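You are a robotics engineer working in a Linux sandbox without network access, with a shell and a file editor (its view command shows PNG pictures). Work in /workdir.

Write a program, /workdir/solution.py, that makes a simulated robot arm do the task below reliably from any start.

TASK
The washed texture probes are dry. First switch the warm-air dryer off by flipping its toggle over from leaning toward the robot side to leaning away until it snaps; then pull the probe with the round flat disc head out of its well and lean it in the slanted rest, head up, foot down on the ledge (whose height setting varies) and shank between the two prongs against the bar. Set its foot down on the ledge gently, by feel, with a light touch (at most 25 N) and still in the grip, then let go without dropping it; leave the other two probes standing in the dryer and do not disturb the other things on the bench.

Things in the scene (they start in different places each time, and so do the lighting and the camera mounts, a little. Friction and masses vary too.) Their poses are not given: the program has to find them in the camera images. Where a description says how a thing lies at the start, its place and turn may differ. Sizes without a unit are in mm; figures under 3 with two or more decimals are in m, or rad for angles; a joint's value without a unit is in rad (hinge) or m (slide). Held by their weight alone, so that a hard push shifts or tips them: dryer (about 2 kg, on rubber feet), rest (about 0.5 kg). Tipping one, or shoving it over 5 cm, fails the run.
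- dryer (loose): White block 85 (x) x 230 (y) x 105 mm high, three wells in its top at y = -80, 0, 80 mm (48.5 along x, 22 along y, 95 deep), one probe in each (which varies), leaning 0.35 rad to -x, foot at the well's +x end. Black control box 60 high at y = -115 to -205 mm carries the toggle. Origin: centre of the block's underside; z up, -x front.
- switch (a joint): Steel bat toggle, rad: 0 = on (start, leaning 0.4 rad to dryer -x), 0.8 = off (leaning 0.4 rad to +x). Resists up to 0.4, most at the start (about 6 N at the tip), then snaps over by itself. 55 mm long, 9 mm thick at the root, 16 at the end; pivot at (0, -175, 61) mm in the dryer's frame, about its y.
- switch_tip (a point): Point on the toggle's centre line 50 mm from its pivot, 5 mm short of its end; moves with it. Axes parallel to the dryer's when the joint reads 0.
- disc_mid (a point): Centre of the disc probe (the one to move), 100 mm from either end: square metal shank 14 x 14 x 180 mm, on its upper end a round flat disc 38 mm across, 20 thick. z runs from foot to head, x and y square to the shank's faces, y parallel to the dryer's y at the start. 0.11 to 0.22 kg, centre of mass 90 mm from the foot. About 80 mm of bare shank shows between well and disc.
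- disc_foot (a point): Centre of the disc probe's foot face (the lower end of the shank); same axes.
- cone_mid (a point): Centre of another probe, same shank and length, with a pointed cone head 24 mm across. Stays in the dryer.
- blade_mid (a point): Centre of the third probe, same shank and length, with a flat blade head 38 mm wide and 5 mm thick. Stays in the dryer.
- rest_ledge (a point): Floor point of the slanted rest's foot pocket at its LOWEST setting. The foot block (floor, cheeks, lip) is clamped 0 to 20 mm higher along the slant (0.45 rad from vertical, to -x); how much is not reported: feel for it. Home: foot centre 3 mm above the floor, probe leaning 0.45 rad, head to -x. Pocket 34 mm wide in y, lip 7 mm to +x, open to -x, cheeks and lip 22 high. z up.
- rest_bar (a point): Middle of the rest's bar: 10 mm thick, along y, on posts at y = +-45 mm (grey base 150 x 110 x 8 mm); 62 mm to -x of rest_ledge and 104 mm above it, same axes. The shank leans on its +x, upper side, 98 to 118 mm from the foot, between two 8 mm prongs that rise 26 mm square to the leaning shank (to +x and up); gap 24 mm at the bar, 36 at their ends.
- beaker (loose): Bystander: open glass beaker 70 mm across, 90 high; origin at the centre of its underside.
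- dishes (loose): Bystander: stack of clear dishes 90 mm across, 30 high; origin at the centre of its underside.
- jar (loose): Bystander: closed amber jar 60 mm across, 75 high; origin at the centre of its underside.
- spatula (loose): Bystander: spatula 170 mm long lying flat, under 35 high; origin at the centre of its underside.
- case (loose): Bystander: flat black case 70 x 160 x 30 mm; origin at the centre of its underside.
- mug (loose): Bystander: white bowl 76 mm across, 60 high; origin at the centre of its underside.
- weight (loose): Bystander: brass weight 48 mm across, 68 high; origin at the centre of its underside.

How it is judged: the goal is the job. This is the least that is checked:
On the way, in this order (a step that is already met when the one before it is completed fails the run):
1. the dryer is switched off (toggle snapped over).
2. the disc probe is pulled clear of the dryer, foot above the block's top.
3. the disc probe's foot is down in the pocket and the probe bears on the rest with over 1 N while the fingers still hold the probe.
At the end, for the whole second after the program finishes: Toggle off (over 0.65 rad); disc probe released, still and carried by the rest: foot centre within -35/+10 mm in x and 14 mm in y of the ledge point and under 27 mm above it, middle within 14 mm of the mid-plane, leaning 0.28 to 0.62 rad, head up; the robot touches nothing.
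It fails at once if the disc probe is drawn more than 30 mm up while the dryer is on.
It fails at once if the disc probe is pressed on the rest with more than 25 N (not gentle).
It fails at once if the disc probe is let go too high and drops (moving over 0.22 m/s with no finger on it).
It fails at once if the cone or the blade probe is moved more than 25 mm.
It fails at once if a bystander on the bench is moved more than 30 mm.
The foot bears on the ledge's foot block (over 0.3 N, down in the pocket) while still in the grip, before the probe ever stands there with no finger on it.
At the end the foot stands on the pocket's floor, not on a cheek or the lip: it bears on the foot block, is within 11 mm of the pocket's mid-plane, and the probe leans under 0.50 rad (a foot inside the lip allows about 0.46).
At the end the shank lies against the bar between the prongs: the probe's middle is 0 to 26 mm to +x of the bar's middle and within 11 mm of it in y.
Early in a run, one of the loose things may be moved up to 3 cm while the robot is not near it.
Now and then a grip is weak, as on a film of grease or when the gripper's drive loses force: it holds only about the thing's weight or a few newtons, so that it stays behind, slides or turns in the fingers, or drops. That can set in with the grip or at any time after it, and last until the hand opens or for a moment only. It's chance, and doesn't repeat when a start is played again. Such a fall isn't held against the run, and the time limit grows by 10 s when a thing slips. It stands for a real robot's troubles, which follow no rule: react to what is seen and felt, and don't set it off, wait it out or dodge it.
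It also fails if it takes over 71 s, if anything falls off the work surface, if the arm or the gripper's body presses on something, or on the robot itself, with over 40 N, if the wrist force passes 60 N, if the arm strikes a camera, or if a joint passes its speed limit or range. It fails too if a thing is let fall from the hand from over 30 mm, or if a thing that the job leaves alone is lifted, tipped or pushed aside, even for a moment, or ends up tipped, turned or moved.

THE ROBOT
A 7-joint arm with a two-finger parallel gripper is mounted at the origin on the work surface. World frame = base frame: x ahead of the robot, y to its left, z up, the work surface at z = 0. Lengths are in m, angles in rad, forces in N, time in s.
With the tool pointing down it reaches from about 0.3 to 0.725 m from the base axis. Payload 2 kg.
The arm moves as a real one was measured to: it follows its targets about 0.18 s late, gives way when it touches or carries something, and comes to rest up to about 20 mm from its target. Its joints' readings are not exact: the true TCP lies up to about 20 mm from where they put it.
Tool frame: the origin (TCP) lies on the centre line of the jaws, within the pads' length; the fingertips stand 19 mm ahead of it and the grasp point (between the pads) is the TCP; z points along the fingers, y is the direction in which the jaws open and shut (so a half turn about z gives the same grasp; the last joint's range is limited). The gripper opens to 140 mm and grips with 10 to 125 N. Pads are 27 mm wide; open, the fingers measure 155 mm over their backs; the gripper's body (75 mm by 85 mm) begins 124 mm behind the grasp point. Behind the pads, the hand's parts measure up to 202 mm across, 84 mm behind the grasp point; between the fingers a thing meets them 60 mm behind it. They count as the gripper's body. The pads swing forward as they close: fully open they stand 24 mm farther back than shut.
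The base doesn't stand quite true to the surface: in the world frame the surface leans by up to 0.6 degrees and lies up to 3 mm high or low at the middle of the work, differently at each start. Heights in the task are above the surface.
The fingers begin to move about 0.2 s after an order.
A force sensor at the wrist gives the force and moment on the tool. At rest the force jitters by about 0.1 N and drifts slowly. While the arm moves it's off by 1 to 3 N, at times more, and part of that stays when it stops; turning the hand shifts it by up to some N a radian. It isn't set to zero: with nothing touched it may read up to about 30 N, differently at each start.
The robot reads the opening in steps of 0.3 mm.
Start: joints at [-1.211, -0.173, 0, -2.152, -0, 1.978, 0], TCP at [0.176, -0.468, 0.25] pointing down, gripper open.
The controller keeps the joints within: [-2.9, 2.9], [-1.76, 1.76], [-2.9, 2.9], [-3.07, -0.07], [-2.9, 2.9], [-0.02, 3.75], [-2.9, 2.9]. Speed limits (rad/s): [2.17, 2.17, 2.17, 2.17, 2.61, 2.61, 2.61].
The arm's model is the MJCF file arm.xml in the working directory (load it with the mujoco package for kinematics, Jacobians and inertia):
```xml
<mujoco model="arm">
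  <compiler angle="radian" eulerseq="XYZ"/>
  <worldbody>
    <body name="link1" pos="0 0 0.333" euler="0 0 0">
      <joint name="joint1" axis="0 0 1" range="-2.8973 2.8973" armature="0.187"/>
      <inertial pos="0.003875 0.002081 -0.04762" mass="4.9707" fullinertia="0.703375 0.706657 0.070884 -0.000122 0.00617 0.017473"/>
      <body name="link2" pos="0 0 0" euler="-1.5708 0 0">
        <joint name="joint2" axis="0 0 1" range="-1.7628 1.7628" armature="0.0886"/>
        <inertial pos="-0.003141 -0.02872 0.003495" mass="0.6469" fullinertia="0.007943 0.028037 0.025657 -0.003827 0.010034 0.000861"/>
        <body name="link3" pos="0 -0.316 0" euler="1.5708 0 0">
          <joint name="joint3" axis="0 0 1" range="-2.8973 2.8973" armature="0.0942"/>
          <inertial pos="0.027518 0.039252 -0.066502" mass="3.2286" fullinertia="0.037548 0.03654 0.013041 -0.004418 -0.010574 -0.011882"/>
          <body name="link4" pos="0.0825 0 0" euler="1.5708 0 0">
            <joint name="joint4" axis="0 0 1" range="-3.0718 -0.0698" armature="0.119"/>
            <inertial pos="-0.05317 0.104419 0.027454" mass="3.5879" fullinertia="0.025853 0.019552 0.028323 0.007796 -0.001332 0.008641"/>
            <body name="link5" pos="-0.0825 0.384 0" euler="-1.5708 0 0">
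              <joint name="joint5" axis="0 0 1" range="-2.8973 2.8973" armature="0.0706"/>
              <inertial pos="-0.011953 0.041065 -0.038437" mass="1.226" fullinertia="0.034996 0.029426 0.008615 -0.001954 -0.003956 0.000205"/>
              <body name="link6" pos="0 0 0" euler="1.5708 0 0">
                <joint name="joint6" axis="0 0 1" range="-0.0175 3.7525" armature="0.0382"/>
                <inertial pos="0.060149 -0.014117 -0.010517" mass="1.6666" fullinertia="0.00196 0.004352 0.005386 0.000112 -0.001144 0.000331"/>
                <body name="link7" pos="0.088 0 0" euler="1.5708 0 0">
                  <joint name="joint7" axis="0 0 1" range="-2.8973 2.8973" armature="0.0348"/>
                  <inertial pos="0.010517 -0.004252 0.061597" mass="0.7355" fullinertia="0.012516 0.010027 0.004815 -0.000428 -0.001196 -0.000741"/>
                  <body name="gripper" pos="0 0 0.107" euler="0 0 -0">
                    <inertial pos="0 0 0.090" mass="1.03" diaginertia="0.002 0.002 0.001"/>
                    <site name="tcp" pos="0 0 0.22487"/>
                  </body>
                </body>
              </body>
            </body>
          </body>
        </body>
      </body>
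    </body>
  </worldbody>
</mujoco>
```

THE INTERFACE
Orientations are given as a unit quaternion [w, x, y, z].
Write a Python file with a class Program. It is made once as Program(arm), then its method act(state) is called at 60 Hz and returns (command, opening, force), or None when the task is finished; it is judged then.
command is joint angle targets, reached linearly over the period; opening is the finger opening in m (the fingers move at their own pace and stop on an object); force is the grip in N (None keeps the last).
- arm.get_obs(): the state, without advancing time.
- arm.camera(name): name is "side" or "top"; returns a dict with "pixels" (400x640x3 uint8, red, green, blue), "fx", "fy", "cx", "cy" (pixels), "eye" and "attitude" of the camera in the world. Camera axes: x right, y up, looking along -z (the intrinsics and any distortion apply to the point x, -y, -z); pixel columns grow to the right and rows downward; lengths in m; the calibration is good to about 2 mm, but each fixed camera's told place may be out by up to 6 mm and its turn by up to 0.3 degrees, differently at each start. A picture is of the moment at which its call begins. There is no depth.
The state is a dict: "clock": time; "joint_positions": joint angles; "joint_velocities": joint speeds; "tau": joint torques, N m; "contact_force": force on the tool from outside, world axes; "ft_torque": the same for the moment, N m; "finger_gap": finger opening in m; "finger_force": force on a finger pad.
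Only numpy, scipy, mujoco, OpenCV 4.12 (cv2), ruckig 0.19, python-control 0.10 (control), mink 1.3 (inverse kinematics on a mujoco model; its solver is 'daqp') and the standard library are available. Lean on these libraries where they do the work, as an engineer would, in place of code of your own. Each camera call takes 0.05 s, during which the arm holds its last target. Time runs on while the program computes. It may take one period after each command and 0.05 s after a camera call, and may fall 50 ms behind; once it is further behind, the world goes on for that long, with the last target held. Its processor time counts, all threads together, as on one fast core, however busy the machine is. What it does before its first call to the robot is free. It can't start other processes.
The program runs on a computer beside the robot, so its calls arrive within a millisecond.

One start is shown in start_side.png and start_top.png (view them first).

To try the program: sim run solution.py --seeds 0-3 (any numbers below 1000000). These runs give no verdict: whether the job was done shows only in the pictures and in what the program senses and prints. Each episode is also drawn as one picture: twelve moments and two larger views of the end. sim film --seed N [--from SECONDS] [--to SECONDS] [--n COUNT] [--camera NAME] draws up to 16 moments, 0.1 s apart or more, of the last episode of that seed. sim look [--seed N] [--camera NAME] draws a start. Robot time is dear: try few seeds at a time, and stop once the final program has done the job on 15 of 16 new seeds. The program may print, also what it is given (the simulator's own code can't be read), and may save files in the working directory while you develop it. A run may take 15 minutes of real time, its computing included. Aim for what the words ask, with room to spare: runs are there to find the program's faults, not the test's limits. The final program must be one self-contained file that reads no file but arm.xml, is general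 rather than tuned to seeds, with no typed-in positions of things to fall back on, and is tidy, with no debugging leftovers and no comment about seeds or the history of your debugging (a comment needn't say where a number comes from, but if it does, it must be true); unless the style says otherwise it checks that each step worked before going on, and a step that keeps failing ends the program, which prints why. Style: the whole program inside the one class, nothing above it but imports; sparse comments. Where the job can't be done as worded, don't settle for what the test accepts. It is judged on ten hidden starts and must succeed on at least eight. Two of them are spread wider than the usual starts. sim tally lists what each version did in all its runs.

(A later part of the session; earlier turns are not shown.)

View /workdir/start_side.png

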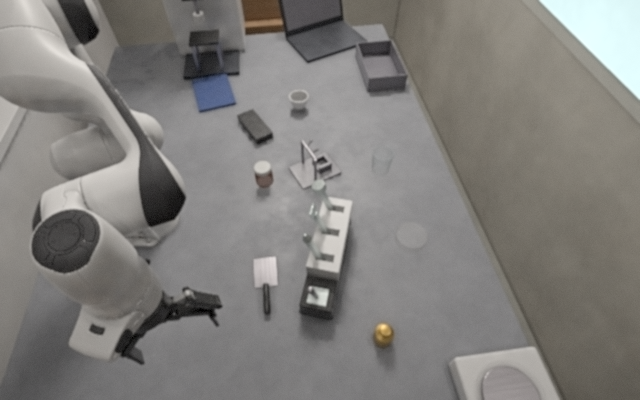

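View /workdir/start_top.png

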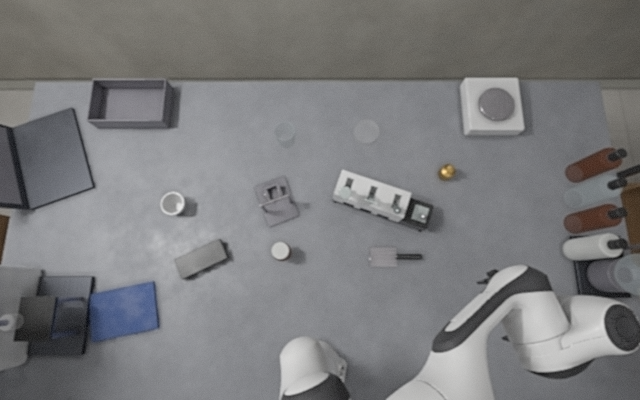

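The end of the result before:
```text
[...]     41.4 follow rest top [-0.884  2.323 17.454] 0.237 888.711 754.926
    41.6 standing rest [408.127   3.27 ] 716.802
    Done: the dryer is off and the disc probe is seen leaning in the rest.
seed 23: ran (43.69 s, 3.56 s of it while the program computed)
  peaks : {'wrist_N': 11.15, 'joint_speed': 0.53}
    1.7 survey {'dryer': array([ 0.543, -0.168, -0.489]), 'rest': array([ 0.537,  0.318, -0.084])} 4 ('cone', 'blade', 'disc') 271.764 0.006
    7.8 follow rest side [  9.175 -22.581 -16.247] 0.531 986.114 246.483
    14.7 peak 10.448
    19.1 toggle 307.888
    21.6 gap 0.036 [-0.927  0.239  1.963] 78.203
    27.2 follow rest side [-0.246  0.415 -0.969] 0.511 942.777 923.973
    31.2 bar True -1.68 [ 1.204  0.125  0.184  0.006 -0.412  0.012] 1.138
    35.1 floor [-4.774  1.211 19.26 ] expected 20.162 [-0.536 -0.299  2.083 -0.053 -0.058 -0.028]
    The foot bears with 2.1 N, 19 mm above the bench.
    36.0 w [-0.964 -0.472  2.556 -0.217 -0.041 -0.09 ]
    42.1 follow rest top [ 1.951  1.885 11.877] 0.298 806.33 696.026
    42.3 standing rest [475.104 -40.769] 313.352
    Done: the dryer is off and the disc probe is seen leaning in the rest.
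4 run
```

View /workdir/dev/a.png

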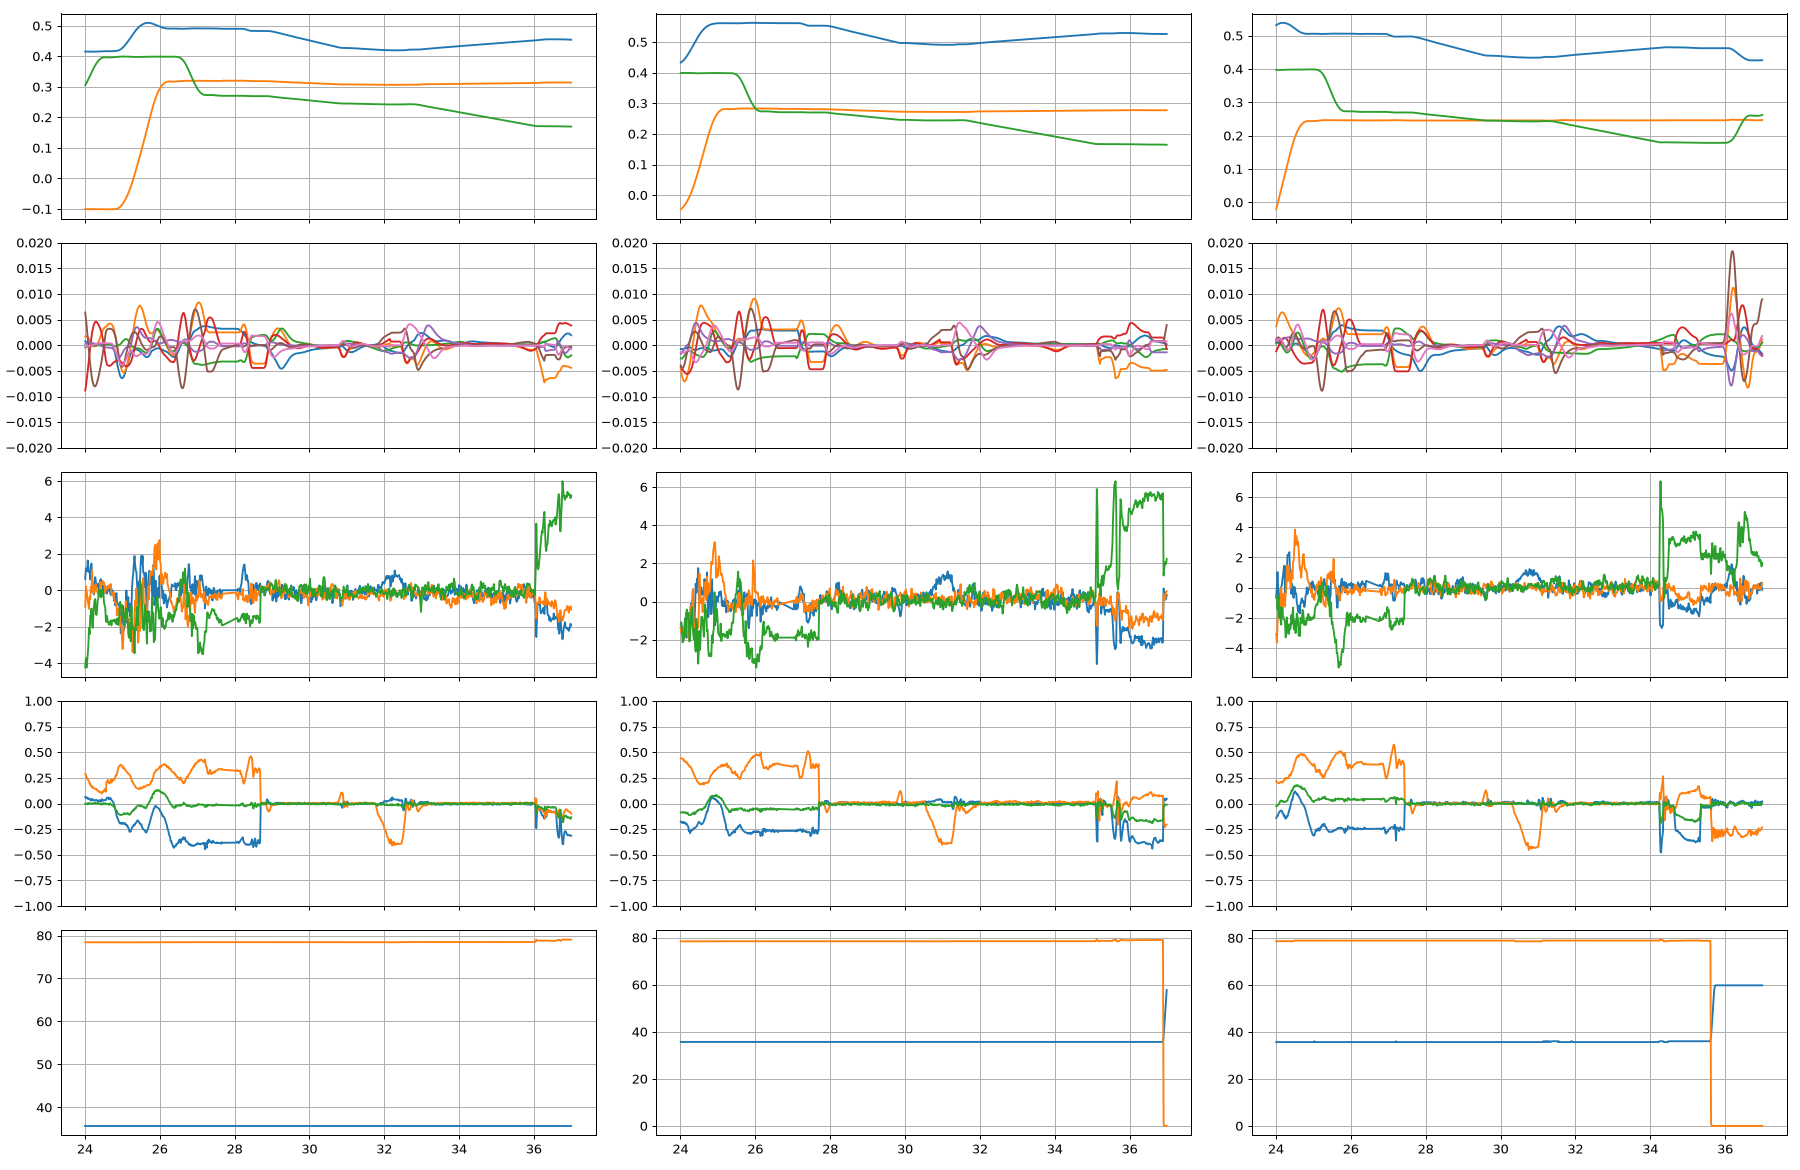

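```bash
cd /workdir; sed -i 's/lowest = self.pose((0.003 - self.foot()\[2\]) \/ up\[2\] \* up)/lowest = self.pose(-(self.foot()[2] + 0.003) \/ up[2] * up)/' dev/job.py; sed -i 's/0.05 < x\[0\] < 0.52/0.05 < x[0] < 0.55/' dev/sense.py
cat > dev/build.py <<'E'
import re
s=''.join(open('/workdir/dev/'+f).read() for f in('head.py','shapes.py','sense.py','job.py'))
s=s.replace("    def note(self, *a):\n        pass\n\n","");s=re.sub(r'(?m)^ *self\.note\(.*\n','',s)
open('/workdir/solution.py','w').write(s)
E
python dev/build.py; awk 'length>120{print FILENAME":"NR": "length}' solution.py; cat -n solution.py | sed -n 1,420p
```

```bash
cd /workdir; cat -n solution.py | sed -n '421,$p'
```

```text
solution.py:313: 125
     1	import itertools
     2	from collections import deque
     3	
     4	import cv2
     5	import mink
     6	import mujoco
     7	import numpy as np
     8	import ruckig
     9	from scipy.optimize import least_squares
    10	from scipy.spatial.transform import Rotation
    11	
    12	
    13	class Program:
    14	    """Switch the dryer off and move the disc probe to the slanted rest.
    15	
    16	    Poses are 4x4 matrices in metres; shapes are written in millimetres."""
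    17	
    18	    DT = 1 / 60
    19	    CAMERAS = ('top', 'side')
    20	
    21	    # The arm's servo: joint and flange stiffness and damping, joint friction.
    22	    JOINT_K, FLANGE_K = np.array([40, 30, 48, 25, 35, 25, 10]), np.repeat([370, 12], 3)
    23	    JOINT_D, FLANGE_D = np.array([5, 6, 5.5, 5, 3.5, 2.6, 1.15]), np.repeat([36, 1.7], 3)
    24	    FRICTION = np.array([0.7, 0.85, 0.85, 0.73, 0.86, 0.75, 0.32])
    25	
    26	    # Expected size of the errors: joint readings, both cameras' poses, the bench's height and lean.
    27	    SPREAD = np.r_[[0.012] * 7, ([0.003] * 3 + [0.0025] * 3) * 2, 0.002, 0.005, 0.005]
    28	
    29	    BAR = np.array([-0.062, 0, 0.116])
    30	    LEAN = 0.40  # a little steeper than home, so that the foot comes down clear of the lip
    31	    GRIP = 80
    32	
    33	    class Setback(Exception):
    34	        """A step did not work."""
    35	
    36	    def __init__(self, arm):
    37	        cv2.setNumThreads(1)
    38	        self.arm = arm
    39	        self.model = mujoco.MjModel.from_xml_path('arm.xml')
    40	        self.model.jnt_range[3, 1] = -0.5  # never straighten the elbow
    41	        self.data = mujoco.MjData(self.model)
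    42	        self.solver = mink.Configuration(self.model)
    43	        self.tool_task = mink.FrameTask('tcp', 'site', position_cost=1.0, orientation_cost=0.5)
    44	        self.posture_task = mink.PostureTask(self.model, cost=[0, 0, 0.006, 0, 0.003, 0, 0])
    45	        self.posture_task.set_target(np.zeros(7))
    46	        self.limits = [mink.ConfigurationLimit(self.model, min_distance_from_limits=0.08),
    47	                       mink.VelocityLimit(self.model, {f'joint{k + 1}': 1.3 for k in range(7)})]
    48	        self.errors = np.zeros(len(self.SPREAD))
    49	        self.bench = np.eye(4)
    50	        self.sightings, self.landmarks, self.things = [], {}, {}
    51	        self.path = deque(maxlen=6)
    52	        self.wrenches = deque(maxlen=15)
    53	        self.zero = np.zeros(6)
    54	        self.integral, self.heading, self.velocity = np.zeros((3, 7))
    55	        self.opening, self.held, self.untouched = 0.1, None, True
    56	        self.state = self.goal = self.home = self.background = self.heads = self.disc_well = None
    57	        self.setting = 0.01
    58	        self.script = self.job()
    59	
    60	    def act(self, state):
    61	        self.state = state
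    62	        self.wrenches.append(np.r_[state['contact_force'], state['ft_torque']])
    63	        if not self.path:
    64	            self.path.extend([np.array(state['joint_positions'])] * self.path.maxlen)
    65	            self.goal = self.home = self.tool()
    66	        try:
    67	            if self.held is not None and state['finger_gap'] < 0.008:
    68	                self.held = None
    69	                self.script.throw(self.Setback('the probe slipped out of the fingers'))
    70	            else:
    71	                next(self.script)
    72	        except StopIteration:
    73	            return None
    74	        except self.Setback as setback:
    75	            print('Stopped:', setback)
    76	            return None
    77	        return self.servo(), self.opening, self.GRIP
    78	
    79	    # ------------------------------------------------------------ geometry
    80	
    81	    @staticmethod
    82	    def pose(p=(0, 0, 0), rotvec=(0, 0, 0)):
    83	        T = np.eye(4)
    84	        T[:3, :3] = cv2.Rodrigues(np.array(rotvec, float))[0]
    85	        T[:3, 3] = p
    86	        return T
    87	
    88	    @staticmethod
    89	    def apply(T, points):
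    90	        return np.asarray(points) @ T[:3, :3].T + T[:3, 3]
    91	
    92	    @staticmethod
    93	    def project(view, points):
    94	        p = (np.asarray(points) - view['pose'][:3, 3]) @ view['pose'][:3, :3]
    95	        return p[..., :2] / p[..., 2:] * view['focal'] + view['centre']
    96	
    97	    def placed(self, T, solids):
    98	        return [self.apply(T, solid) for solid in solids]
    99	
   100	    def on_bench(self, x, bench=None):
   101	        return (self.bench if bench is None else bench) @ self.pose((x[0], x[1], 0), (0, 0, x[2]))
   102	
   103	    # A solid is an array [lower ring, upper ring], counter-clockwise seen from the upper end.
   104	
   105	    @staticmethod
   106	    def prism(outline, z0, z1):
   107	        return np.array([[(x, y, z) for x, y in outline] for z in (z0, z1)]) / 1000
   108	
   109	    def box(self, x0, x1, y0, y1, z0, z1):
   110	        return self.prism([(x0, y0), (x1, y0), (x1, y1), (x0, y1)], z0, z1)
   111	
   112	    @staticmethod
   113	    def rod(a, b, r0, r1=None, sides=6):
   114	        a, b = np.array(a, float), np.array(b, float)
   115	        w = (b - a) / np.linalg.norm(b - a)
   116	        u = np.cross(w, (0.5, 0.3, 0.8))
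   117	        u /= np.linalg.norm(u)
   118	        t = np.arange(sides)[:, None] * 2 * np.pi / sides
   119	        ring = np.cos(t) * u + np.sin(t) * np.cross(w, u)
   120	        return np.array([a + r0 * ring, b + (r1 or r0) * ring]) / 1000
   121	
   122	    def probe_shape(self, T, head='disc', start=0):
   123	        heads = {'disc': lambda: self.rod((0, 0, 180), (0, 0, 200), 19.2, sides=14),
   124	                 'cone': lambda: self.rod((0, 0, 180), (0, 0, 200), 12, 2, 8),
   125	                 'blade': lambda: self.box(-2.5, 2.5, -19, 19, 180, 200)}
   126	        return self.placed(T, [self.box(-7, 7, -7, 7, start, 180), heads[head]()])
   127	
   128	    def well(self, k):
   129	        """Foot frame of a probe standing in well k, in the dryer's frame."""
   130	        return self.pose((0.0177, 0.08 * (k - 1), 0.0124), (0, -0.35, 0))
   131	
   132	    def dryer_shape(self, heads=(), toggle=None):
   133	        solids = [self.box(-40, 40, -201, -115, 0, 60), self.box(-25, 25, -192, -146, 60, 61),
   134	                  self.box(-42.5, 42.5, -115, 115, 0, 105)]
   135	        solids += [self.box(-24.2, 24.2, y - 11, y + 11, 105, 105) for y in (-80, 0, 80)]
   136	        if toggle is not None:
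   137	            tip = (55 * np.sin(toggle), -175, 61 + 55 * np.cos(toggle))
   138	            solids.append(self.rod((0, -175, 61), tip, 4.5, 8))
   139	        for k in reversed(range(len(heads))):
   140	            solids += self.probe_shape(self.well(k), heads[k], 100)
   141	        return solids
   142	
   143	    def rest_shape(self, setting):
   144	        """The origin is on the bench, below the ledge point."""
   145	        dx, z = -435 * setting, 12 + 900 * setting
   146	        x0, x1, x2 = dx - 35, dx + 6, dx + 14.5
   147	        walls = [(x0, -25.5), (x2, -25.5), (x2, 25.5), (x0, 25.5), (x0, 17), (x1, 17), (x1, -17), (x0, -17)]
   148	        solids = [self.box(-116, 34, -55, 55, 0, 8), self.box(x0, x2, -25.5, 25.5, 7, z),
   149	                  self.prism(walls, z, z + 22)]
   150	        solids += [self.rod((-62, y, 8), (-62, y, 116), 5) for y in (45, -45)]
   151	        solids += [self.rod((-62, -45, 116), (-62, 45, 116), 5)]
   152	        return solids + [self.rod((-62, 16 * s, 116), (-38.6, 22 * s, 127.3), 4) for s in (1, -1)]
   153	
   154	    def hand_shape(self, gap):
   155	        """The free ends of the pads, and boxes around the rest of the hand, in the tool frame."""
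   156	        half = 500 * gap
   157	        tip = 19 - 100 * (1 - np.sqrt(1 - (half / 100 - 0.05) ** 2))
   158	        pads = [self.box(-13.5, 13.5, y, y + 7.5, tip - 62, tip) for y in (half, -half - 7.5)]
   159	        bulk = [self.box(-17, 17, y, y + 22, tip - 80, tip - 42) for y in (half - 2, -half - 20)]
   160	        bulk += [self.box(-20, 20, -half - 50, half + 50, -140, tip - 80), self.box(-50, 50, -50, 50, -400, -124)]
   161	        return pads, bulk
   162	
   163	    # ------------------------------------------------------------ vision
   164	
   165	    class Patch:
   166	        """Part of a picture, explained by a rendered shape with a free brightness on each face.
   167	
   168	        Picture and rendering are high-passed, so soft shadows hardly count. A view may
   169	        carry a picture of what is behind the shape."""
   170	
   171	        FINE = 4
   172	
   173	        def __init__(self, view, solids, hidden=(), margin=7):
   174	            self.view = view
   175	            self.faces, first = [], 0
   176	            for solid in solids:
   177	                n = solid.shape[1]
   178	                ring, points = np.arange(n), solid.reshape(-1, 3)
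   179	                faces = [np.array([i, (i + 1) % n, (i + 1) % n + n, i + n]) for i in ring] + [ring[::-1], ring + n]
   180	                seen = []
   181	                for k, face in enumerate(faces):
   182	                    uv = Program.project(view, points[face]).astype(np.float32)
   183	                    if cv2.contourArea(uv, True) < -0.05:
   184	                        depth = np.linalg.norm(points[face].mean(0) - view['pose'][:3, 3])
   185	                        seen.append((k >= n, -depth, k))
   186	                self.faces += [faces[k] + first for *_, k in sorted(seen)]
   187	                first += 2 * n
   188	            uv = self.pixels(solids)
   189	            size = np.array(view['grey'].shape[::-1])
   190	            self.corner = np.clip(uv.min(0).astype(int) - margin, 0, size - 16)
   191	            end = np.clip(uv.max(0).astype(int) + margin + 1, self.corner + 16, size)
   192	            self.size = w, h = tuple(int(v) for v in end - self.corner)
   193	            area = np.s_[self.corner[1]:end[1], self.corner[0]:end[0]]
   194	            self.behind = view['behind'][area] if 'behind' in view else np.float32(0)
   195	            self.picture = self.high_pass(view['grey'][area] - self.behind)
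   196	            self.open = np.ones((h, w), np.uint8)
   197	            for solid in hidden:
   198	                hull = cv2.convexHull(np.int32(np.round(self.pixels([solid]) - self.corner)))
   199	                cv2.fillConvexPoly(self.open, hull, 0)
   200	            rows, columns = np.indices((h * self.FINE, w * self.FINE)) // self.FINE
   201	            self.bins = ((rows * w + columns) * (len(self.faces) + 1)).ravel()
   202	
   203	        @staticmethod
   204	        def high_pass(image):
   205	            return image - cv2.GaussianBlur(image, (0, 0), 2.5)
   206	
   207	        def pixels(self, solids):
   208	            return Program.project(self.view, np.concatenate([s.reshape(-1, 3) for s in solids]))
   209	
   210	        def labels(self, solids):
   211	            uv = np.int32(np.round(((self.pixels(solids) - self.corner + 0.5) * self.FINE - 0.5) * 16))
   212	            image = np.zeros((self.size[1] * self.FINE, self.size[0] * self.FINE), np.uint8)
   213	            for k, face in enumerate(self.faces):
   214	                cv2.fillPoly(image, [uv[face]], k + 1, cv2.LINE_8, 4)
   215	            return image
   216	
   217	        def render(self, solids, shades):
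   218	            table = np.float32(np.c_[shades, np.arange(len(shades)) == 0])
   219	            image = cv2.resize(table.take(self.labels(solids), 0), self.size, interpolation=cv2.INTER_AREA)
   220	            image = cv2.GaussianBlur(image, (0, 0), 0.92)
   221	            return self.high_pass(image[..., 0] - (1 - image[..., 1]) * self.behind)
   222	
   223	        def compare(self, solids, tolerance=1):
   224	            """Solve for the shades; return the drop in robust cost that the shape brings."""
   225	            (w, h), n = self.size, len(self.faces) + 1
   226	            cover = np.bincount(self.bins + self.labels(solids).ravel(), minlength=w * h * n)
   227	            cover = cover.astype(np.float32).reshape(h, w, n) / self.FINE ** 2
   228	            self.window = cv2.dilate(np.uint8(cover[..., 0] < 1), np.ones((5, 5))) & self.open
   229	            inside = self.inside = np.flatnonzero(self.window)
   230	            cover = cv2.GaussianBlur(cover, (0, 0), 0.92).reshape(h, w, n)
   231	            A = self.basis = self.high_pass(cover).reshape(-1, n)[inside]
   232	            y = (self.picture + self.high_pass((1 - cover[..., 0]) * self.behind)).ravel()[inside]
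   233	            self.weights = np.ones_like(y)
   234	            for _ in range(3):
   235	                weighted = A.T * self.weights
   236	                self.shades = np.float32(np.linalg.solve(weighted @ A + 0.02 * np.eye(n), weighted @ y))
   237	                self.residual = y - A @ self.shades
   238	                scale = tolerance * max(2.0, 3 * np.median(np.abs(self.residual))) if len(y) else 1
   239	                self.weights = 1 / (1 + (self.residual / scale) ** 2)
   240	            before = np.log1p((self.picture.ravel()[inside] / 3) ** 2).sum()
   241	            self.gain = before - np.log1p((self.residual / 3) ** 2).sum()
   242	            self.quality = self.gain / (before + 10)
   243	            return self.gain
   244	
   245	        def normal_equations(self, pairs):
   246	            J = np.stack([(self.render(a, self.shades) - self.render(b, self.shades)).ravel()[self.inside] / 2
   247	                          for a, b in pairs], 1)
   248	            A, weighted = self.basis, self.basis.T * self.weights
   249	            J = J - A @ np.linalg.solve(weighted @ A + 0.02 * np.eye(A.shape[1]), weighted @ J)
   250	            return (J.T * self.weights) @ J, (J.T * self.weights) @ self.residual
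   251	
   252	        def slide(self, solids, reach):
   253	            """The pixel shift at which the shape explains the picture best, and how well."""
   254	            self.compare(solids)
   255	            (u, v), (w, h) = self.corner, self.size
   256	            grey = cv2.copyMakeBorder(self.view['grey'], *[reach] * 4, cv2.BORDER_REPLICATE)
   257	            area = np.arcsinh(self.high_pass(grey[v:v + h + 2 * reach, u:u + w + 2 * reach]) / 8)
   258	            rows, columns = np.divmod(self.inside, w)
   259	            down, right = np.indices((2 * reach + 1,) * 2).reshape(2, -1)
   260	            Y = area.ravel()[(rows * area.shape[1] + columns)[:, None] + down * area.shape[1] + right]
   261	            A = self.basis
   262	            seen = A.T @ Y
   263	            explained = (seen * np.linalg.solve(A.T @ A + 0.05 * np.eye(A.shape[1]), seen)).sum(0)
   264	            score = explained / ((Y * Y).sum(0) + 0.2 * len(Y) + 1)
   265	            k = score.argmax()
   266	            return np.array([right[k], down[k]]) - reach, score[k]
   267	
   268	    def fit(self, views, shape, x, steps, hidden=(), rounds=12):
   269	        """Gauss-Newton fit of the solids shape(x) to the views."""
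   270	        x, steps = np.array(x, float), np.array(steps)
   271	        solids = shape(x)
   272	        patches = [self.Patch(view, solids, hidden) for view in views]
   273	        for k in range(rounds):
   274	            pairs = [(shape(x + d), shape(x - d)) for d in np.diag(steps)]
   275	            H, g = 20 * np.eye(len(x)), np.zeros(len(x))
   276	            for patch in patches:
   277	                patch.compare(solids, max(1.5, 5 - k))
   278	                dH, dg = patch.normal_equations(pairs)
   279	                H, g = H + dH, g + dg
   280	            dx = np.clip(1.4 * np.linalg.solve(H, g), -2.5, 2.5)
   281	            x += dx * steps
   282	            solids = shape(x)
   283	            if k >= 3 and np.abs(dx).max() < 0.08:
   284	                break
   285	        for patch in patches:
   286	            patch.compare(solids)
   287	        return x, patches
   288	
   289	    def align(self, view, shape, starts, reach, hidden=()):
   290	        """Best of the starts, shifted horizontally by its first two entries to match the view."""
   291	        results = []
   292	        for x in starts:
   293	            solids = shape(x)
   294	            pixels, score = self.Patch(view, solids, hidden).slide(solids, reach)
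   295	            middle = np.concatenate([s.reshape(-1, 3) for s in solids]).mean(0)
   296	            uv = self.project(view, middle + np.diag([0.01, 0.01, 0]))
   297	            shift = 0.01 * np.linalg.solve((uv[:2] - uv[2]).T, pixels)
   298	            results.append((score, np.r_[x[:2] + shift, x[2:]]))
   299	        return max(results, key=lambda r: r[0])[1]
   300	
   301	    def search(self, view, features, count, allowed=None):
   302	        """Bench poses (x, y, yaw) within reach at which the view shows the given level lines.
   303	
   304	        A line is (x, y, z, length, axis, kernel across it, weight)."""
   305	        cell, n, pad = 0.004, 290, 54
   306	        grey = cv2.GaussianBlur(np.log(view['grey'] + 10), (0, 0), 0.6)
   307	        K = np.c_[np.vstack([np.diag(view['focal']), [0, 0]]), np.r_[view['centre'], 1]]
   308	        P = K @ np.linalg.inv(view['pose'])[:3]
   309	        found = []
   310	        for yaw in np.arange(-1.35, 1.36, 0.09):
   311	            T = self.pose((0.55, 0, 0), (0, 0, yaw)) @ self.pose((-cell * n / 2, -cell * n / 2, 0))
   312	            steps = np.arange(n, dtype=np.float32) * cell
   313	            x, y = (np.float32(T[k, 0]) * steps + np.float32(T[k, 1]) * steps[:, None] + np.float32(T[k, 3]) for k in (0, 1))
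   314	            valid = (x > 0.28) & (x * x + y * y < 0.82 ** 2)
   315	            u, v, w, h = cv2.boundingRect(np.uint8(valid))
   316	            x, y, valid = (a[v:v + h, u:u + w] for a in (x, y, valid))
   317	            score, maps = np.zeros((h, w), np.float32), {}
   318	            for fx, fy, fz, length, axis, kernel, weight in features:
   319	                if fz not in maps:
   320	                    H = P @ T @ [[cell, 0, (u - pad) * cell], [0, cell, (v - pad) * cell], [0, 0, fz / 1000], [0, 0, 1]]
   321	                    maps[fz] = cv2.warpPerspective(grey, H, (w + 2 * pad, h + 2 * pad),
   322	                                                   flags=cv2.WARP_INVERSE_MAP | cv2.INTER_LINEAR)
   323	                key = (fz, length, axis, kernel)
   324	                if key not in maps:
   325	                    cells = round(length / 1000 / cell) | 1
   326	                    kernels = (np.ones(cells) / cells, np.array(kernel, float))
   327	                    response = cv2.sepFilter2D(maps[fz], -1, *kernels[::1 if axis == 'x' else -1])
   328	                    maps[key] = response / (np.abs(response) + 0.06)
   329	                i, j = (round(f / 1000 / cell) + pad for f in (fx, fy))
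   330	                score += weight * maps[key][j:j + h, i:i + w]
   331	            score[~valid if allowed is None else ~(valid & allowed(x, y))] = -np.inf
   332	            for _ in range(min(count, 2)):
   333	                j, i = np.unravel_index(score.argmax(), score.shape)
   334	                found.append((score[j, i], x[j, i], y[j, i], yaw))
   335	                score[max(j - 6, 0):j + 6, max(i - 6, 0):i + 6] = -np.inf
   336	        best = []
   337	        for _, *x in sorted(found, reverse=True):
   338	            if all(np.hypot(x[0] - b[0], x[1] - b[1]) > 0.015 for b in best):
   339	                best.append(np.array(x, float))
   340	        return best[:count]
   341	
   342	    def search_dryer(self, view):
   343	        step = (-1, 0, 1)
   344	        lines = [(x, 0, 105, 220, 'y', step, -2 * np.sign(x)) for x in (-42.5, 42.5)]
   345	        lines += [(0, y, 105, 80, 'x', step, -2 * np.sign(y)) for y in (-115, 115)]
   346	        lines += [(8, y + d, 105, 28, 'x', step, np.sign(d)) for y in (-80, 0, 80) for d in (-11, 11)]
   347	        lines += [(x, -169, 61, 44, 'y', step, -np.sign(x)) for x in (-25, 25)]
   348	        lines += [(0, -169 + d, 61, 44, 'x', step, -np.sign(d)) for d in (-23, 23)]
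   349	        return self.search(view, lines, 1)
   350	
   351	    def search_rest(self, view, dryer):
   352	        step, ridge = (-1, 0, 1), (-0.5, 0, 1, 0, -0.5)
   353	        lines = [(-62, y, 116, 44, 'y', ridge, 1.5) for y in (-22, 22)]
   354	        lines += [(-116, y, 5, 50, 'y', ridge, -1) for y in (-26, 26)]
   355	        lines += [(x, y, 6, 70, 'x', ridge, -0.5) for x in (-78, -4) for y in (-55, 55)]
   356	        lines += [(-14, y, 43, 28, 'x', step, np.sign(y)) for y in (-17, 17)]
   357	        lines += [(-14, y, 43, 28, 'x', ridge, 0.7) for y in (-21, 21)]
   358	        lines += [(2, 0, 43, 30, 'y', step, 1.5)]
   359	        c, s = float(np.cos(dryer[2])), float(np.sin(dryer[2]))
   360	
   361	        def beside_dryer(x, y):
   362	            x, y = x - float(dryer[0]), y - float(dryer[1])
   363	            return (np.abs(c * x + s * y) > 0.09) | (np.abs(c * y - s * x + 0.045) > 0.2)
   364	        return self.search(view, lines, 5, beside_dryer)
   365	
   366	    # ------------------------------------------------------------ finding things
   367	
   368	    def photograph(self, name, count=2):
   369	        """A view from the mean of a few frames, posed as the calibration has it."""
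   370	        frames = [self.arm.camera(name) for _ in range(count)]
   371	        f = frames[0]
   372	        told = self.pose(f['eye'], Rotation.from_quat(np.roll(f['attitude'], -1)).as_rotvec()) * (1, -1, -1, 1)
   373	        grey = sum(np.float32(frame['pixels']) @ np.float32([1 / 3] * 3) for frame in frames) / count
   374	        view = dict(name=name, told=told, grey=grey, focal=(f['fx'], f['fy']), centre=(f['cx'], f['cy']))
   375	        return self.corrected(view, self.errors)
   376	
   377	    def corrected(self, view, errors):
   378	        k = 7 + 6 * self.CAMERAS.index(view['name'])
   379	        return dict(view, pose=view['told'] @ self.pose(errors[k:k + 3], errors[k + 3:k + 6]))
   380	
   381	    def bench_pose(self, errors):
   382	        return self.pose((0.55, 0, errors[19]), (errors[20], errors[21], 0)) @ self.pose((-0.55, 0, 0))
   383	
   384	    def frame(self, name):
   385	        return self.on_bench(self.things[name])
   386	
   387	    def shape_of(self, name):
   388	        """The thing's solids as a function of (x, y, yaw), and the fit's steps."""
   389	        solids = self.dryer_shape() if name == 'dryer' else self.rest_shape(self.setting)
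   390	        return (lambda x: self.placed(self.on_bench(x), solids)), (0.0015, 0.0015, 0.015 if name == 'dryer' else 0.025)
   391	
   392	    def locate(self, name, view, x, reach, turns=(0,), hidden=()):
   393	        shape, steps = self.shape_of(name)
   394	        x = self.align(view, shape, [x + (0, 0, turn) for turn in turns], reach, hidden)
   395	        x, (patch,) = self.fit([view], shape, x, steps, hidden)
   396	        return x, patch.quality
   397	
   398	    def find(self, name, views, starts):
   399	        """A thing's pose as each camera sees it, from the best of the starts."""
   400	        best = (None, 0)
   401	        for start in starts:
   402	            best = max(best, self.locate(name, views['top'], start, 4, (-0.04, 0, 0.04)), key=lambda r: r[1])
   403	            if best[1] > 0.33:
   404	                break
   405	        if best[1] < 0.22:
   406	            raise self.Setback(f'the {name} is not to be seen')
   407	        x, quality = self.locate(name, views['side'], best[0], 6)
   408	        return {'top': best[0], 'side': x} if quality > 0.2 else {'top': best[0]}
   409	
   410	    def survey(self):
   411	        """Find the dryer and the rest, and make the two cameras agree on them."""
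   412	        self.background = views = {name: self.photograph(name, 3) for name in self.CAMERAS}
   413	        dryer = self.find('dryer', views, self.search_dryer(views['top']))
   414	        rest = self.find('rest', views, self.search_rest(views['top'], dryer['top']))
   415	        if 'side' in rest:
   416	            x, _ = self.fit([views['side']], lambda x: self.placed(self.on_bench(x), self.rest_shape(x[3])),
   417	                            np.r_[rest['side'], self.setting], (0.0015, 0.0015, 0.025, 0.003))
   418	            self.setting = np.clip(x[3], 0, 0.02)
   419	            rest = {'top': self.locate('rest', views['top'], rest['top'], 1)[0], 'side': x[:3]}
   420	        if len(rest) == len(dryer) == 2:
```

```text
   421	            if np.linalg.norm((rest['side'] - rest['top'] - dryer['side'] + dryer['top'])[:2]) > 0.01:
   422	                del rest['side']
   423	        self.sightings = []
   424	        for name, poses, marks in (('dryer', dryer, [(0, 0.08, 0.105), (0, -0.15, 0.08)]),
   425	                                   ('rest', rest, [(-0.062, 0, 0.09), (0, 0, 0.03)])):
   426	            self.things[name] = self.landmarks[name] = poses['top']
   427	            for camera, x in poses.items():
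   428	                pixels = self.project(views[camera], self.apply(self.on_bench(x), marks))
   429	                self.sightings.append((camera, name, marks, pixels))
   430	        self.calibrate()
   431	
   432	    def tell_probes_apart(self):
   433	        views = [self.corrected(view, self.errors) for view in self.background.values()]
   434	        gains = {}
   435	        for heads in itertools.permutations(('disc', 'cone', 'blade')):
   436	            solids = self.placed(self.frame('dryer'), self.dryer_shape(heads))
   437	            gains[heads] = sum(self.gain(view, solids) for view in views)
   438	        self.heads = max(gains, key=gains.get)
   439	        self.disc_well = self.heads.index('disc')
   440	        margin = gains[self.heads] - max(gain for heads, gain in gains.items() if heads[self.disc_well] != 'disc')
   441	        if margin < 30:
   442	            raise self.Setback('the disc probe cannot be told from the others')
   443	
   444	    def calibrate(self):
   445	        """Fit joint, camera and bench errors, with the landmarks' poses, to all sightings so far."""
   446	        n = len(self.SPREAD)
   447	
   448	        def residuals(z):
   449	            bench = self.bench_pose(z)
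   450	            frames = {name: self.on_bench(x, bench) for name, x in zip(self.landmarks, z[n:].reshape(-1, 3))}
   451	            views = {name: self.corrected(view, z) for name, view in self.background.items()}
   452	            out = [z[:n] / self.SPREAD]
   453	            for camera, subject, points, pixels in self.sightings:
   454	                T = frames[subject] if isinstance(subject, str) else self.forward(subject + z[:7])
   455	                out.append((self.project(views[camera], self.apply(T, points)) - pixels).ravel() / 0.3)
   456	            return np.concatenate(out)
   457	
   458	        z = np.concatenate([self.errors, *self.landmarks.values()])
   459	        z = least_squares(residuals, z, x_scale=0.005, loss='soft_l1', f_scale=2, max_nfev=6).x
   460	        for name, x in zip(self.landmarks, z[n:].reshape(-1, 3)):
   461	            self.things[name] = self.things[name] + x - self.landmarks[name]
   462	            self.landmarks[name] = x
   463	        self.errors, self.bench = z[:n], self.bench_pose(z)
   464	        self.goal = self.forward(self.path[-1] + self.errors[:7])
   465	
   466	    def sight_hand(self, views, reach):
   467	        """Find the black pads against the first pictures and recalibrate. Returns the cameras that see them."""
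   468	        joints = np.array(self.state['joint_positions'])
   469	        pads, bulk = (self.placed(self.tool(), part) for part in self.hand_shape(self.state['finger_gap']))
   470	        mark, seen = [(0, 0, 0.005)], []
   471	        for view in views:
   472	            behind = self.background[view['name']]['grey']
   473	            silhouette = dict(view, grey=120 * np.clip((view['grey'] + 10) / (behind + 10), 0, 1.1))
   474	
   475	            def shifted(x, solids=pads):
   476	                return [solid + (x[0], x[1], 0) for solid in solids]
   477	            x = self.align(silhouette, shifted, [np.zeros(2)], reach, bulk)
   478	            x, (patch,) = self.fit([dict(view, behind=behind)], shifted, x, (0.001, 0.001), shifted(x, bulk))
   479	            if patch.quality > 0.35 and patch.gain > 80:
   480	                pixels = self.project(view, self.apply(self.tool(), mark) + (x[0], x[1], 0))
   481	                self.sightings.append((view['name'], joints, mark, pixels))
   482	                seen.append(view['name'])
   483	        self.calibrate()
   484	        return seen
   485	
   486	    def hand_solids(self):
   487	        return self.placed(self.tool(), sum(self.hand_shape(self.state['finger_gap']), []))
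   488	
   489	    def gain(self, view, solids, hidden=()):
   490	        return self.Patch(view, solids, hidden).compare(solids)
   491	
   492	    def follow(self, name, view):
   493	        """Check that a thing is still where it was; take its new pose if it has moved."""
   494	        view, hidden = self.corrected(view, self.errors), self.hand_solids()
   495	        old, shape = self.things[name], self.shape_of(name)[0]
   496	        near = self.locate(name, view, old, 1, hidden=hidden)
   497	        far = self.locate(name, view, self.landmarks[name], 14, (-0.16, -0.08, 0, 0.08, 0.16), hidden)
   498	        x, quality = max(near, far, key=lambda r: r[1])
   499	        gain = self.gain(view, shape(x), hidden)
   500	        if quality < 0.22 or gain < 300:
   501	            return False
   502	        moved = (np.abs(x - old) > (0.002, 0.002, 0.03)).any()
   503	        if moved and gain > 1.12 * self.gain(view, shape(old), hidden):
   504	            self.things[name] = x
   505	        return True
   506	
   507	    def toggle_is_off(self, view):
   508	        view, hidden = self.corrected(view, self.errors), self.hand_solids()
   509	        on, off = (self.gain(view, self.placed(self.frame('dryer'), self.dryer_shape(toggle=angle)), hidden)
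   510	                   for angle in (-0.4, 0.4))
   511	        return off > on
   512	
   513	    def find_standing(self, name, views):
   514	        """The disc probe's pose if it stands in its well or in the rest, else None."""
   515	        views, hidden, frame = [self.corrected(v, self.errors) for v in views], self.hand_solids(), self.frame(name)
   516	        if name == 'dryer':
   517	            y, z, edge, leans = 0.08 * (self.disc_well - 1), 0.0124, (-0.0242, 0.105, 0.0076), (0.35, 0.27, 0.19, 0.11)
   518	            others = [self.probe_shape(frame @ self.well(k), head, 100) for k, head in enumerate(self.heads)]
   519	            far = self.placed(frame, self.dryer_shape()) + sum(others[:self.disc_well:-1], [])
   520	            near = sum(others[:self.disc_well][::-1], [])
   521	        else:
   522	            y, z, edge, leans = 0, 0.015 + 0.9 * self.setting, (-0.062, 0.116, 0.012), (0.45, 0.39, 0.33, 0.27)
   523	            far, near = self.placed(frame, self.rest_shape(self.setting)), []
   524	
   525	        def probe(x):
   526	            foot = edge[0] + (edge[1] - z) * np.tan(x[0]) + edge[2] / np.cos(x[0])
   527	            return frame @ self.pose((foot, y, z), (x[1], -x[0], 0))
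   528	
   529	        def shape(x):
   530	            return far + self.probe_shape(probe(x), start=100 if name == 'dryer' else 60) + near
   531	
   532	        def gain(solids):
   533	            return sum(self.gain(view, solids, hidden) for view in views)
   534	        x = max(itertools.product(leans, (-0.04, 0, 0.04)), key=lambda x: gain(shape(x)))
   535	        x, _ = self.fit(views, shape, x, (0.015, 0.012), hidden, 6)
   536	        evidence = gain(shape(x)) - gain(far + near)
   537	        return probe(x) if evidence > 130 and 0.05 < x[0] < 0.55 and abs(x[1]) < 0.1 else None
   538	
   539	    # ------------------------------------------------------------ arm
   540	
   541	    def forward(self, joints):
   542	        self.data.qpos[:] = joints
   543	        mujoco.mj_kinematics(self.model, self.data)
   544	        T = np.eye(4)
   545	        T[:3, :3], T[:3, 3] = self.data.site_xmat[0].reshape(3, 3), self.data.site_xpos[0]
   546	        return T
   547	
   548	    def tool(self):
   549	        return self.forward(self.state['joint_positions'] + self.errors[:7])
   550	
   551	    def servo(self):
   552	        """Joint targets that bring the tool to the goal despite the servo's drag and friction."""
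   553	        self.tool_task.set_target(mink.SE3.from_matrix(self.goal))
   554	        self.solver.update(self.path[-1] + self.errors[:7])
   555	        velocity = mink.solve_ik(self.solver, [self.tool_task, self.posture_task], self.DT, 'daqp',
   556	                                 damping=2e-4, limits=self.limits)
   557	        joints = self.path[-1] + velocity * self.DT
   558	        self.path.append(joints)
   559	
   560	        self.data.qpos[:] = joints
   561	        mujoco.mj_fwdPosition(self.model, self.data)
   562	        J, inertial = np.zeros((6, 7)), np.zeros(7)
   563	        mujoco.mj_jacBody(self.model, self.data, J[:3], J[3:], self.model.nbody - 1)
   564	        change = 0.4 * (velocity - self.velocity)
   565	        self.velocity += change
   566	        mujoco.mj_mulM(self.model, self.data, inertial, np.clip(change / self.DT, -5, 5))
   567	        self.heading += np.clip(velocity * self.DT / 3e-4, -1, 1) * (1 - self.heading * np.sign(velocity))
   568	        error = self.path[0] - self.state['joint_positions']
   569	        self.integral = np.clip(self.integral + 2 * self.FRICTION * np.tanh(error / 0.012) * self.DT, -4, 4)
   570	        torque = ((np.diag(self.JOINT_D) + J.T * self.FLANGE_D @ J) @ velocity + inertial
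   571	                  + 0.85 * self.FRICTION * self.heading + self.integral)
   572	        stiffness = np.diag(self.JOINT_K) + J.T * self.FLANGE_K @ J
   573	        return np.clip(joints + 0.6 * error + np.linalg.solve(stiffness, torque), *self.model.jnt_range.T)
   574	
   575	    def tare(self):
   576	        self.zero = np.mean(self.wrenches, 0)
   577	
   578	    def wrench(self):
   579	        return np.mean(list(self.wrenches)[-4:], 0) - self.zero
   580	
   581	    def force(self):
   582	        return self.wrench()[:3]
   583	
   584	    def wait(self, seconds):
   585	        for _ in range(round(seconds / self.DT)):
   586	            yield
   587	
   588	    def settle(self):
   589	        for k in range(50):
   590	            yield
   591	            if k > 12 and np.abs(self.state['joint_velocities']).max() < 0.006:
   592	                return
   593	
   594	    def move(self, target, speed=0.45, until=None, drift=None):
   595	        """Move the tool straight to the target, or around the base if it is far off.
   596	
   597	        True if until() ended the move. drift() is a velocity by which the path gives way."""
   598	        start, distance = self.goal, np.linalg.norm(target[:3, 3] - self.goal[:3, 3])
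   599	        swing = 0
   600	        if np.linalg.norm(target[:2, 3] - start[:2, 3]) > 0.12:
   601	            swing = np.arctan2(target[1, 3], target[0, 3]) - np.arctan2(start[1, 3], start[0, 3])
   602	        end = self.pose(rotvec=(0, 0, -swing)) @ target
   603	        turn = Rotation.from_matrix(end[:3, :3] @ start[:3, :3].T).as_rotvec()
   604	        shift = end[:3, 3] - start[:3, 3]
   605	        length = max(distance, 0.45 * np.linalg.norm(turn), 0.45 * abs(swing), 1e-5)
   606	        request, profile = ruckig.InputParameter(1), ruckig.Trajectory(1)
   607	        request.target_position = [length]
   608	        request.max_velocity, request.max_acceleration, request.max_jerk = [speed], [0.9], [4.0]
   609	        ruckig.Ruckig(1).calculate(request, profile)
   610	        given = np.zeros(3)
   611	        for t in np.arange(self.DT, profile.duration + self.DT, self.DT):
   612	            if until and until():
   613	                return True
   614	            if drift:
   615	                given += drift() * self.DT
   616	            s = profile.at_time(min(t, profile.duration))[0][0] / length
   617	            goal = self.pose(rotvec=s * turn) @ start
   618	            goal[:3, 3] = start[:3, 3] + s * shift
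   619	            self.goal = self.pose(given, (0, 0, s * swing)) @ goal
   620	            yield
   621	        return False
   622	
   623	    def fingers(self, opening):
   624	        self.opening = opening
   625	        yield from self.wait(0.3)
   626	        for _ in range(20):
   627	            gap = self.state['finger_gap']
   628	            yield from self.wait(0.07)
   629	            if abs(self.state['finger_gap'] - gap) < 0.0005:
   630	                return
   631	
   632	    def pointing_down(self, p, yaw=0.0, tilt=0.0, spin=0.0):
   633	        """Tool pose at p, its fingers tilted from straight down toward the heading yaw."""
   634	        R = Rotation.from_euler('ZYX', (yaw, -tilt, np.pi)) * Rotation.from_euler('Z', spin)
   635	        return self.pose(p, R.as_rotvec())
   636	
   637	    def raised(self, T, z):
   638	        return self.pose((0, 0, max(0, z - T[2, 3]))) @ T
   639	
   640	    # ------------------------------------------------------------ the job
   641	
   642	    def job(self):
   643	        yield
   644	        yield from self.insist(self.look_around)
   645	        seen = (yield from self.show_hand('dryer')) | (yield from self.show_hand('rest'))
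   646	        if len(seen) < 2:
   647	            raise self.Setback('the fingers are not to be seen in both cameras')
   648	        yield from self.insist(self.switch_off)
   649	        yield from self.insist(self.transfer, 4)
   650	
   651	    def insist(self, step, tries=3):
   652	        for left in reversed(range(tries)):
   653	            try:
   654	                return (yield from step())
   655	            except self.Setback as setback:
   656	                if not left:
   657	                    raise
   658	                print(f'Trying again at {self.state["clock"]:.1f} s: {setback}')
   659	
   660	    def look_around(self):
   661	        yield from self.wait(0.05)
   662	        self.survey()
   663	        self.tell_probes_apart()
   664	
   665	    def show_hand(self, name):
   666	        """Hold the fingers out near a thing, where both cameras see them."""
   667	        (x, y, _), seen = self.things[name], set()
   668	        for aside, reach in ((-0.16 if name == 'rest' else 0, 0.58), (0.15, 0.56), (-0.28, 0.6)):
   669	            bearing = np.arctan2(y, x) + aside
   670	            place = (reach * np.cos(bearing), reach * np.sin(bearing), 0.29)
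   671	            yield from self.move(self.pointing_down(place, bearing, 0.9))
   672	            yield from self.settle()
   673	            views = [self.photograph(camera) for camera in self.CAMERAS]
   674	            seen.update(self.sight_hand(views, 12))
   675	            if len(seen) == 2:
   676	                break
   677	        self.follow(name, views[1])
   678	        return seen
   679	
   680	    def travel(self, target):
   681	        """Go to the target at a height that clears the probes in the dryer."""
   682	        height = 0.28 if self.held is None else 0.4
   683	        for waypoint in (self.raised(self.goal, height), self.raised(target, height), target):
   684	            yield from self.move(waypoint)
   685	
   686	    def stand_back(self):
   687	        """Take the arm out of both cameras' way and look again."""
   688	        yield from self.travel(self.raised(self.home, 0.3 if self.held is None else 0.4))
   689	        yield from self.settle()
   690	        views = [self.photograph(camera, 3) for camera in self.CAMERAS]
   691	        for name in self.things:
   692	            if not any(self.follow(name, view) for view in views):
   693	                raise self.Setback(f'the {name} is no longer to be seen')
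   694	        return views
   695	
   696	    def check(self, name):
   697	        """Look at the hand and at a thing before working on it."""
   698	        yield from self.settle()
   699	        view = self.photograph('side', 3)
   700	        self.sight_hand([view], 4)
   701	        if not self.follow(name, view):
   702	            here = np.linalg.inv(self.frame(name)) @ self.goal
   703	            view = (yield from self.stand_back())[1]
   704	            yield from self.travel(self.frame(name) @ here)
   705	        return view
   706	
   707	    def switch_off(self):
   708	        """Push the toggle over with the back of the shut fingers."""
   709	        def pusher(x, z):
   710	            reach = np.linalg.norm(self.apply(self.frame('dryer'), (0, -0.175, 0)))
   711	            tip = self.pointing_down((x, -0.175, z), 0, np.interp(reach, (0.66, 0.82), (0.15, 0.5)), np.pi / 2)
   712	            return self.frame('dryer') @ tip @ self.pose((0, 0, -0.019))
   713	
   714	        def snapped():
   715	            nonlocal peak
   716	            push = -self.force() @ self.frame('dryer')[:3, 0]
   717	            peak = max(peak, push)
   718	            return push > 15 or push < min(1.5, peak - 3)
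   719	        self.opening, peak = 0, 0
   720	        yield from self.travel(pusher(-0.075, 0.262))
   721	        yield from self.check('dryer')
   722	        yield from self.move(pusher(-0.052, 0.135), 0.3)
   723	        self.tare()
   724	        if not (yield from self.move(pusher(-0.052, 0.094), 0.1, lambda: self.force()[2] > 6)):
   725	            yield from self.move(pusher(-0.005, 0.099), 0.035, snapped)
   726	        yield from self.move(self.pose(self.frame('dryer')[:3, :3] @ (-0.02, 0, 0.03)) @ self.goal)
   727	        yield from self.move(self.raised(self.goal, 0.28))
   728	        yield from self.hover(self.frame('dryer') @ self.well(self.disc_well))
   729	        if not self.toggle_is_off((yield from self.check('dryer'))):
   730	            raise self.Setback('the toggle did not snap over')
   731	
   732	    def grasp_on(self, probe, back=0.0):
   733	        """Tool pose in line with the probe, the disc deep between the pads."""
   734	        return probe @ self.pose((0, 0, 0.17 + back), (np.pi, 0, 0))
   735	
   736	    def hover(self, probe):
   737	        self.opening = 0.06
   738	        yield from self.travel(self.grasp_on(probe, 0.115))
   739	
   740	    def let_go(self):
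   741	        self.held = None
   742	        yield from self.fingers(0.06)
   743	        yield from self.move(self.goal @ self.pose((0, 0, -0.09)), 0.25)
   744	
   745	    def transfer(self):
   746	        if self.untouched:
   747	            self.untouched = False
   748	            yield from self.draw('dryer', self.frame('dryer') @ self.well(self.disc_well))
   749	        elif self.held is None:
   750	            yield from self.fetch_again()
   751	        yield from self.approach_rest()
   752	        yield from self.find_bar()
   753	        yield from self.find_ledge()
   754	        yield from self.let_go()
   755	        if self.state['clock'] > 63:
   756	            print('The probe is set down; no time is left to look at it.')
   757	        elif self.find_standing('rest', (yield from self.stand_back())) is None:
   758	            raise self.Setback('the probe is not standing in the rest')
   759	        else:
   760	            print('Done: the dryer is off and the disc probe is seen leaning in the rest.')
   761	
   762	    def fetch_again(self):
   763	        if self.opening == 0 or self.goal[2, 3] < 0.27:
   764	            yield from self.let_go()
   765	        views = yield from self.stand_back()
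   766	        for name in ('dryer', 'rest'):
   767	            probe = self.find_standing(name, views)
   768	            if probe is not None:
   769	                yield from self.hover(probe)
   770	                return (yield from self.draw(name, probe))
   771	        raise self.Setback('the probe stands neither in its well nor in the rest')
   772	
   773	    def give(self, direction, threshold):
   774	        """A velocity that yields to the force along the direction."""
   775	        push = self.force() @ direction
   776	        return direction * np.clip(0.006 * (push - np.clip(push, -threshold, threshold)), -0.015, 0.015)
   777	
   778	    def draw(self, name, probe):
   779	        """Grip the standing probe by its disc and lift it clear."""
   780	        yield from self.move(self.grasp_on(probe, 0.06), 0.25)
   781	        self.tare()
   782	        if (yield from self.move(self.grasp_on(probe), 0.08, lambda: np.linalg.norm(self.force()) > 6)):
   783	            raise self.Setback('the fingers bumped into something on the way to the disc')
   784	        yield from self.wait(0.25)
   785	        self.tare()
   786	        yield from self.fingers(0)
   787	        if not 0.032 < self.state['finger_gap'] < 0.041:
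   788	            raise self.Setback('the fingers did not close on the disc')
   789	        self.held = np.linalg.inv(self.grasp_on(np.eye(4)))
   790	        R = self.frame(name)[:3, :3]
   791	        start = self.goal
   792	
   793	        def trouble():
   794	            weak = self.state['finger_force'] < 15 and self.goal[2, 3] < start[2, 3] + 0.06
   795	            return weak or np.linalg.norm(self.force()) > 14
   796	        lift = self.pose(R @ (-0.02, 0, 0.115)) @ start
   797	        if (yield from self.move(lift, 0.12, trouble, lambda: self.give(R[:, 1], 2))):
   798	            yield from self.move(start, 0.04, lambda: self.force()[2] > 5)
   799	            self.held = None
   800	            raise self.Setback('the probe sticks or the grip is weak')
   801	
   802	    def leaning(self, gap):
   803	        """Tool pose that holds the probe a gap off the bar, its foot a little way below it."""
   804	        probe = self.pose(self.BAR, (0, -self.LEAN, 0)) @ self.pose((0.012 + gap, 0, -0.035))
   805	        return self.frame('rest') @ probe @ np.linalg.inv(self.held)
   806	
   807	    def slant(self):
   808	        """Directions off the bar, along the bar and up the leaning shank."""
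   809	        return (self.frame('rest') @ self.pose(rotvec=(0, -self.LEAN, 0)))[:3, :3].T
   810	
   811	    def foot(self):
   812	        return (np.linalg.inv(self.frame('rest')) @ self.tool() @ self.held)[:3, 3]
   813	
   814	    def approach_rest(self):
   815	        """Stop far enough off the bar for a probe that has swung plumb in the fingers to clear it."""
   816	        if np.linalg.norm(self.leaning(0.075)[:2, 3] - self.goal[:2, 3]) > 0.12:
   817	            yield from self.travel(self.leaning(0.075))
   818	        else:
   819	            yield from self.move(self.leaning(0.075), 0.15)
   820	        yield from self.check('rest')
   821	
   822	    def feel(self, target, speed, sense, threshold):
   823	        """Move until sense() passes the threshold and stays up at a standstill; yield to the prongs meanwhile."""
   824	        across = self.slant()[1]
   825	        for _ in range(4):
   826	            target = self.pose(across * (across @ (self.goal - target)[:3, 3])) @ target
   827	            if not (yield from self.move(target, speed, lambda: sense() > threshold, lambda: self.give(across, 0.7))):
   828	                return False
   829	            yield from self.wait(0.25)
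   830	            if sense() > 0.8 * threshold:
   831	                return True
   832	        return False
   833	
   834	    def find_bar(self):
   835	        """Feel for the bar between the prongs. A touch out of place means the probe has turned in the grip."""
   836	        normal, across, _ = self.slant()
   837	
   838	        def push():
   839	            lever = self.apply(self.frame('rest'), self.BAR) - self.apply(self.goal, (0, 0, -0.225))
   840	            return self.wrench()[3:] @ across / (np.cross(lever, normal) @ across)
   841	        yield from self.move(self.leaning(0.068), 0.15)
   842	        for _ in range(3):
   843	            yield from self.wait(0.3)
   844	            self.tare()
   845	            felt = ((yield from self.feel(self.leaning(0.005), 0.032, push, 1.0))
   846	                    or (yield from self.feel(self.leaning(-0.01), 0.009, push, 0.8)))
   847	            if not felt and push() > 0.12:  # a slack grip lets the probe lie on the bar
   848	                return (yield from self.move(self.pose(0.009 * normal) @ self.goal, 0.03))
   849	            if not felt and not (yield from self.feel(self.leaning(-0.05), 0.025, push, 0.8)):
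   850	                break
   851	            gap = normal @ (self.tool() - self.leaning(0))[:3, 3]
   852	            clear = normal * (normal @ (self.tool() - self.goal)[:3, 3] + 0.003)
   853	            yield from self.move(self.pose(clear) @ self.goal, 0.03)
   854	            if -0.01 < gap < 0.004:
   855	                return
   856	            turn = np.arctan((gap + 0.003) / 0.155)
   857	            self.held = self.held @ self.pose((0, 0, 0.19), (0, turn, 0)) @ self.pose((0, 0, -0.19))
   858	            yield from self.move(self.leaning(0.018), 0.1)
   859	        raise self.Setback('the bar is not felt where it is seen')
   860	
   861	    def find_ledge(self):
   862	        """Slide down past the bar until the foot bears, then tip the shank onto the bar."""
   863	        normal, across, up = self.slant()
   864	        lowest = self.pose(-(self.foot()[2] + 0.003) / up[2] * up) @ self.goal
   865	        if not (yield from self.feel(lowest, 0.024, lambda: self.force()[2], 2.6)):
   866	            yield from self.wait(0.25)
   867	        if self.force()[2] < 1.2 or self.foot()[2] > 0.08:
   868	            yield from self.move(self.pose(0.004 * normal + (0.085 - self.foot()[2]) * up) @ self.goal, 0.08)
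   869	            raise self.Setback('the foot found no ledge')
   870	        print(f'The foot bears with {self.force()[2]:.1f} N, {1000 * self.foot()[2]:.0f} mm above the bench.')
   871	        foot = (self.goal @ self.held)[:3, 3]
   872	        yield from self.move(self.pose(foot, -0.02 * across) @ self.pose(-foot) @ self.goal, 0.015)
   873	        yield from self.wait(0.15)
```

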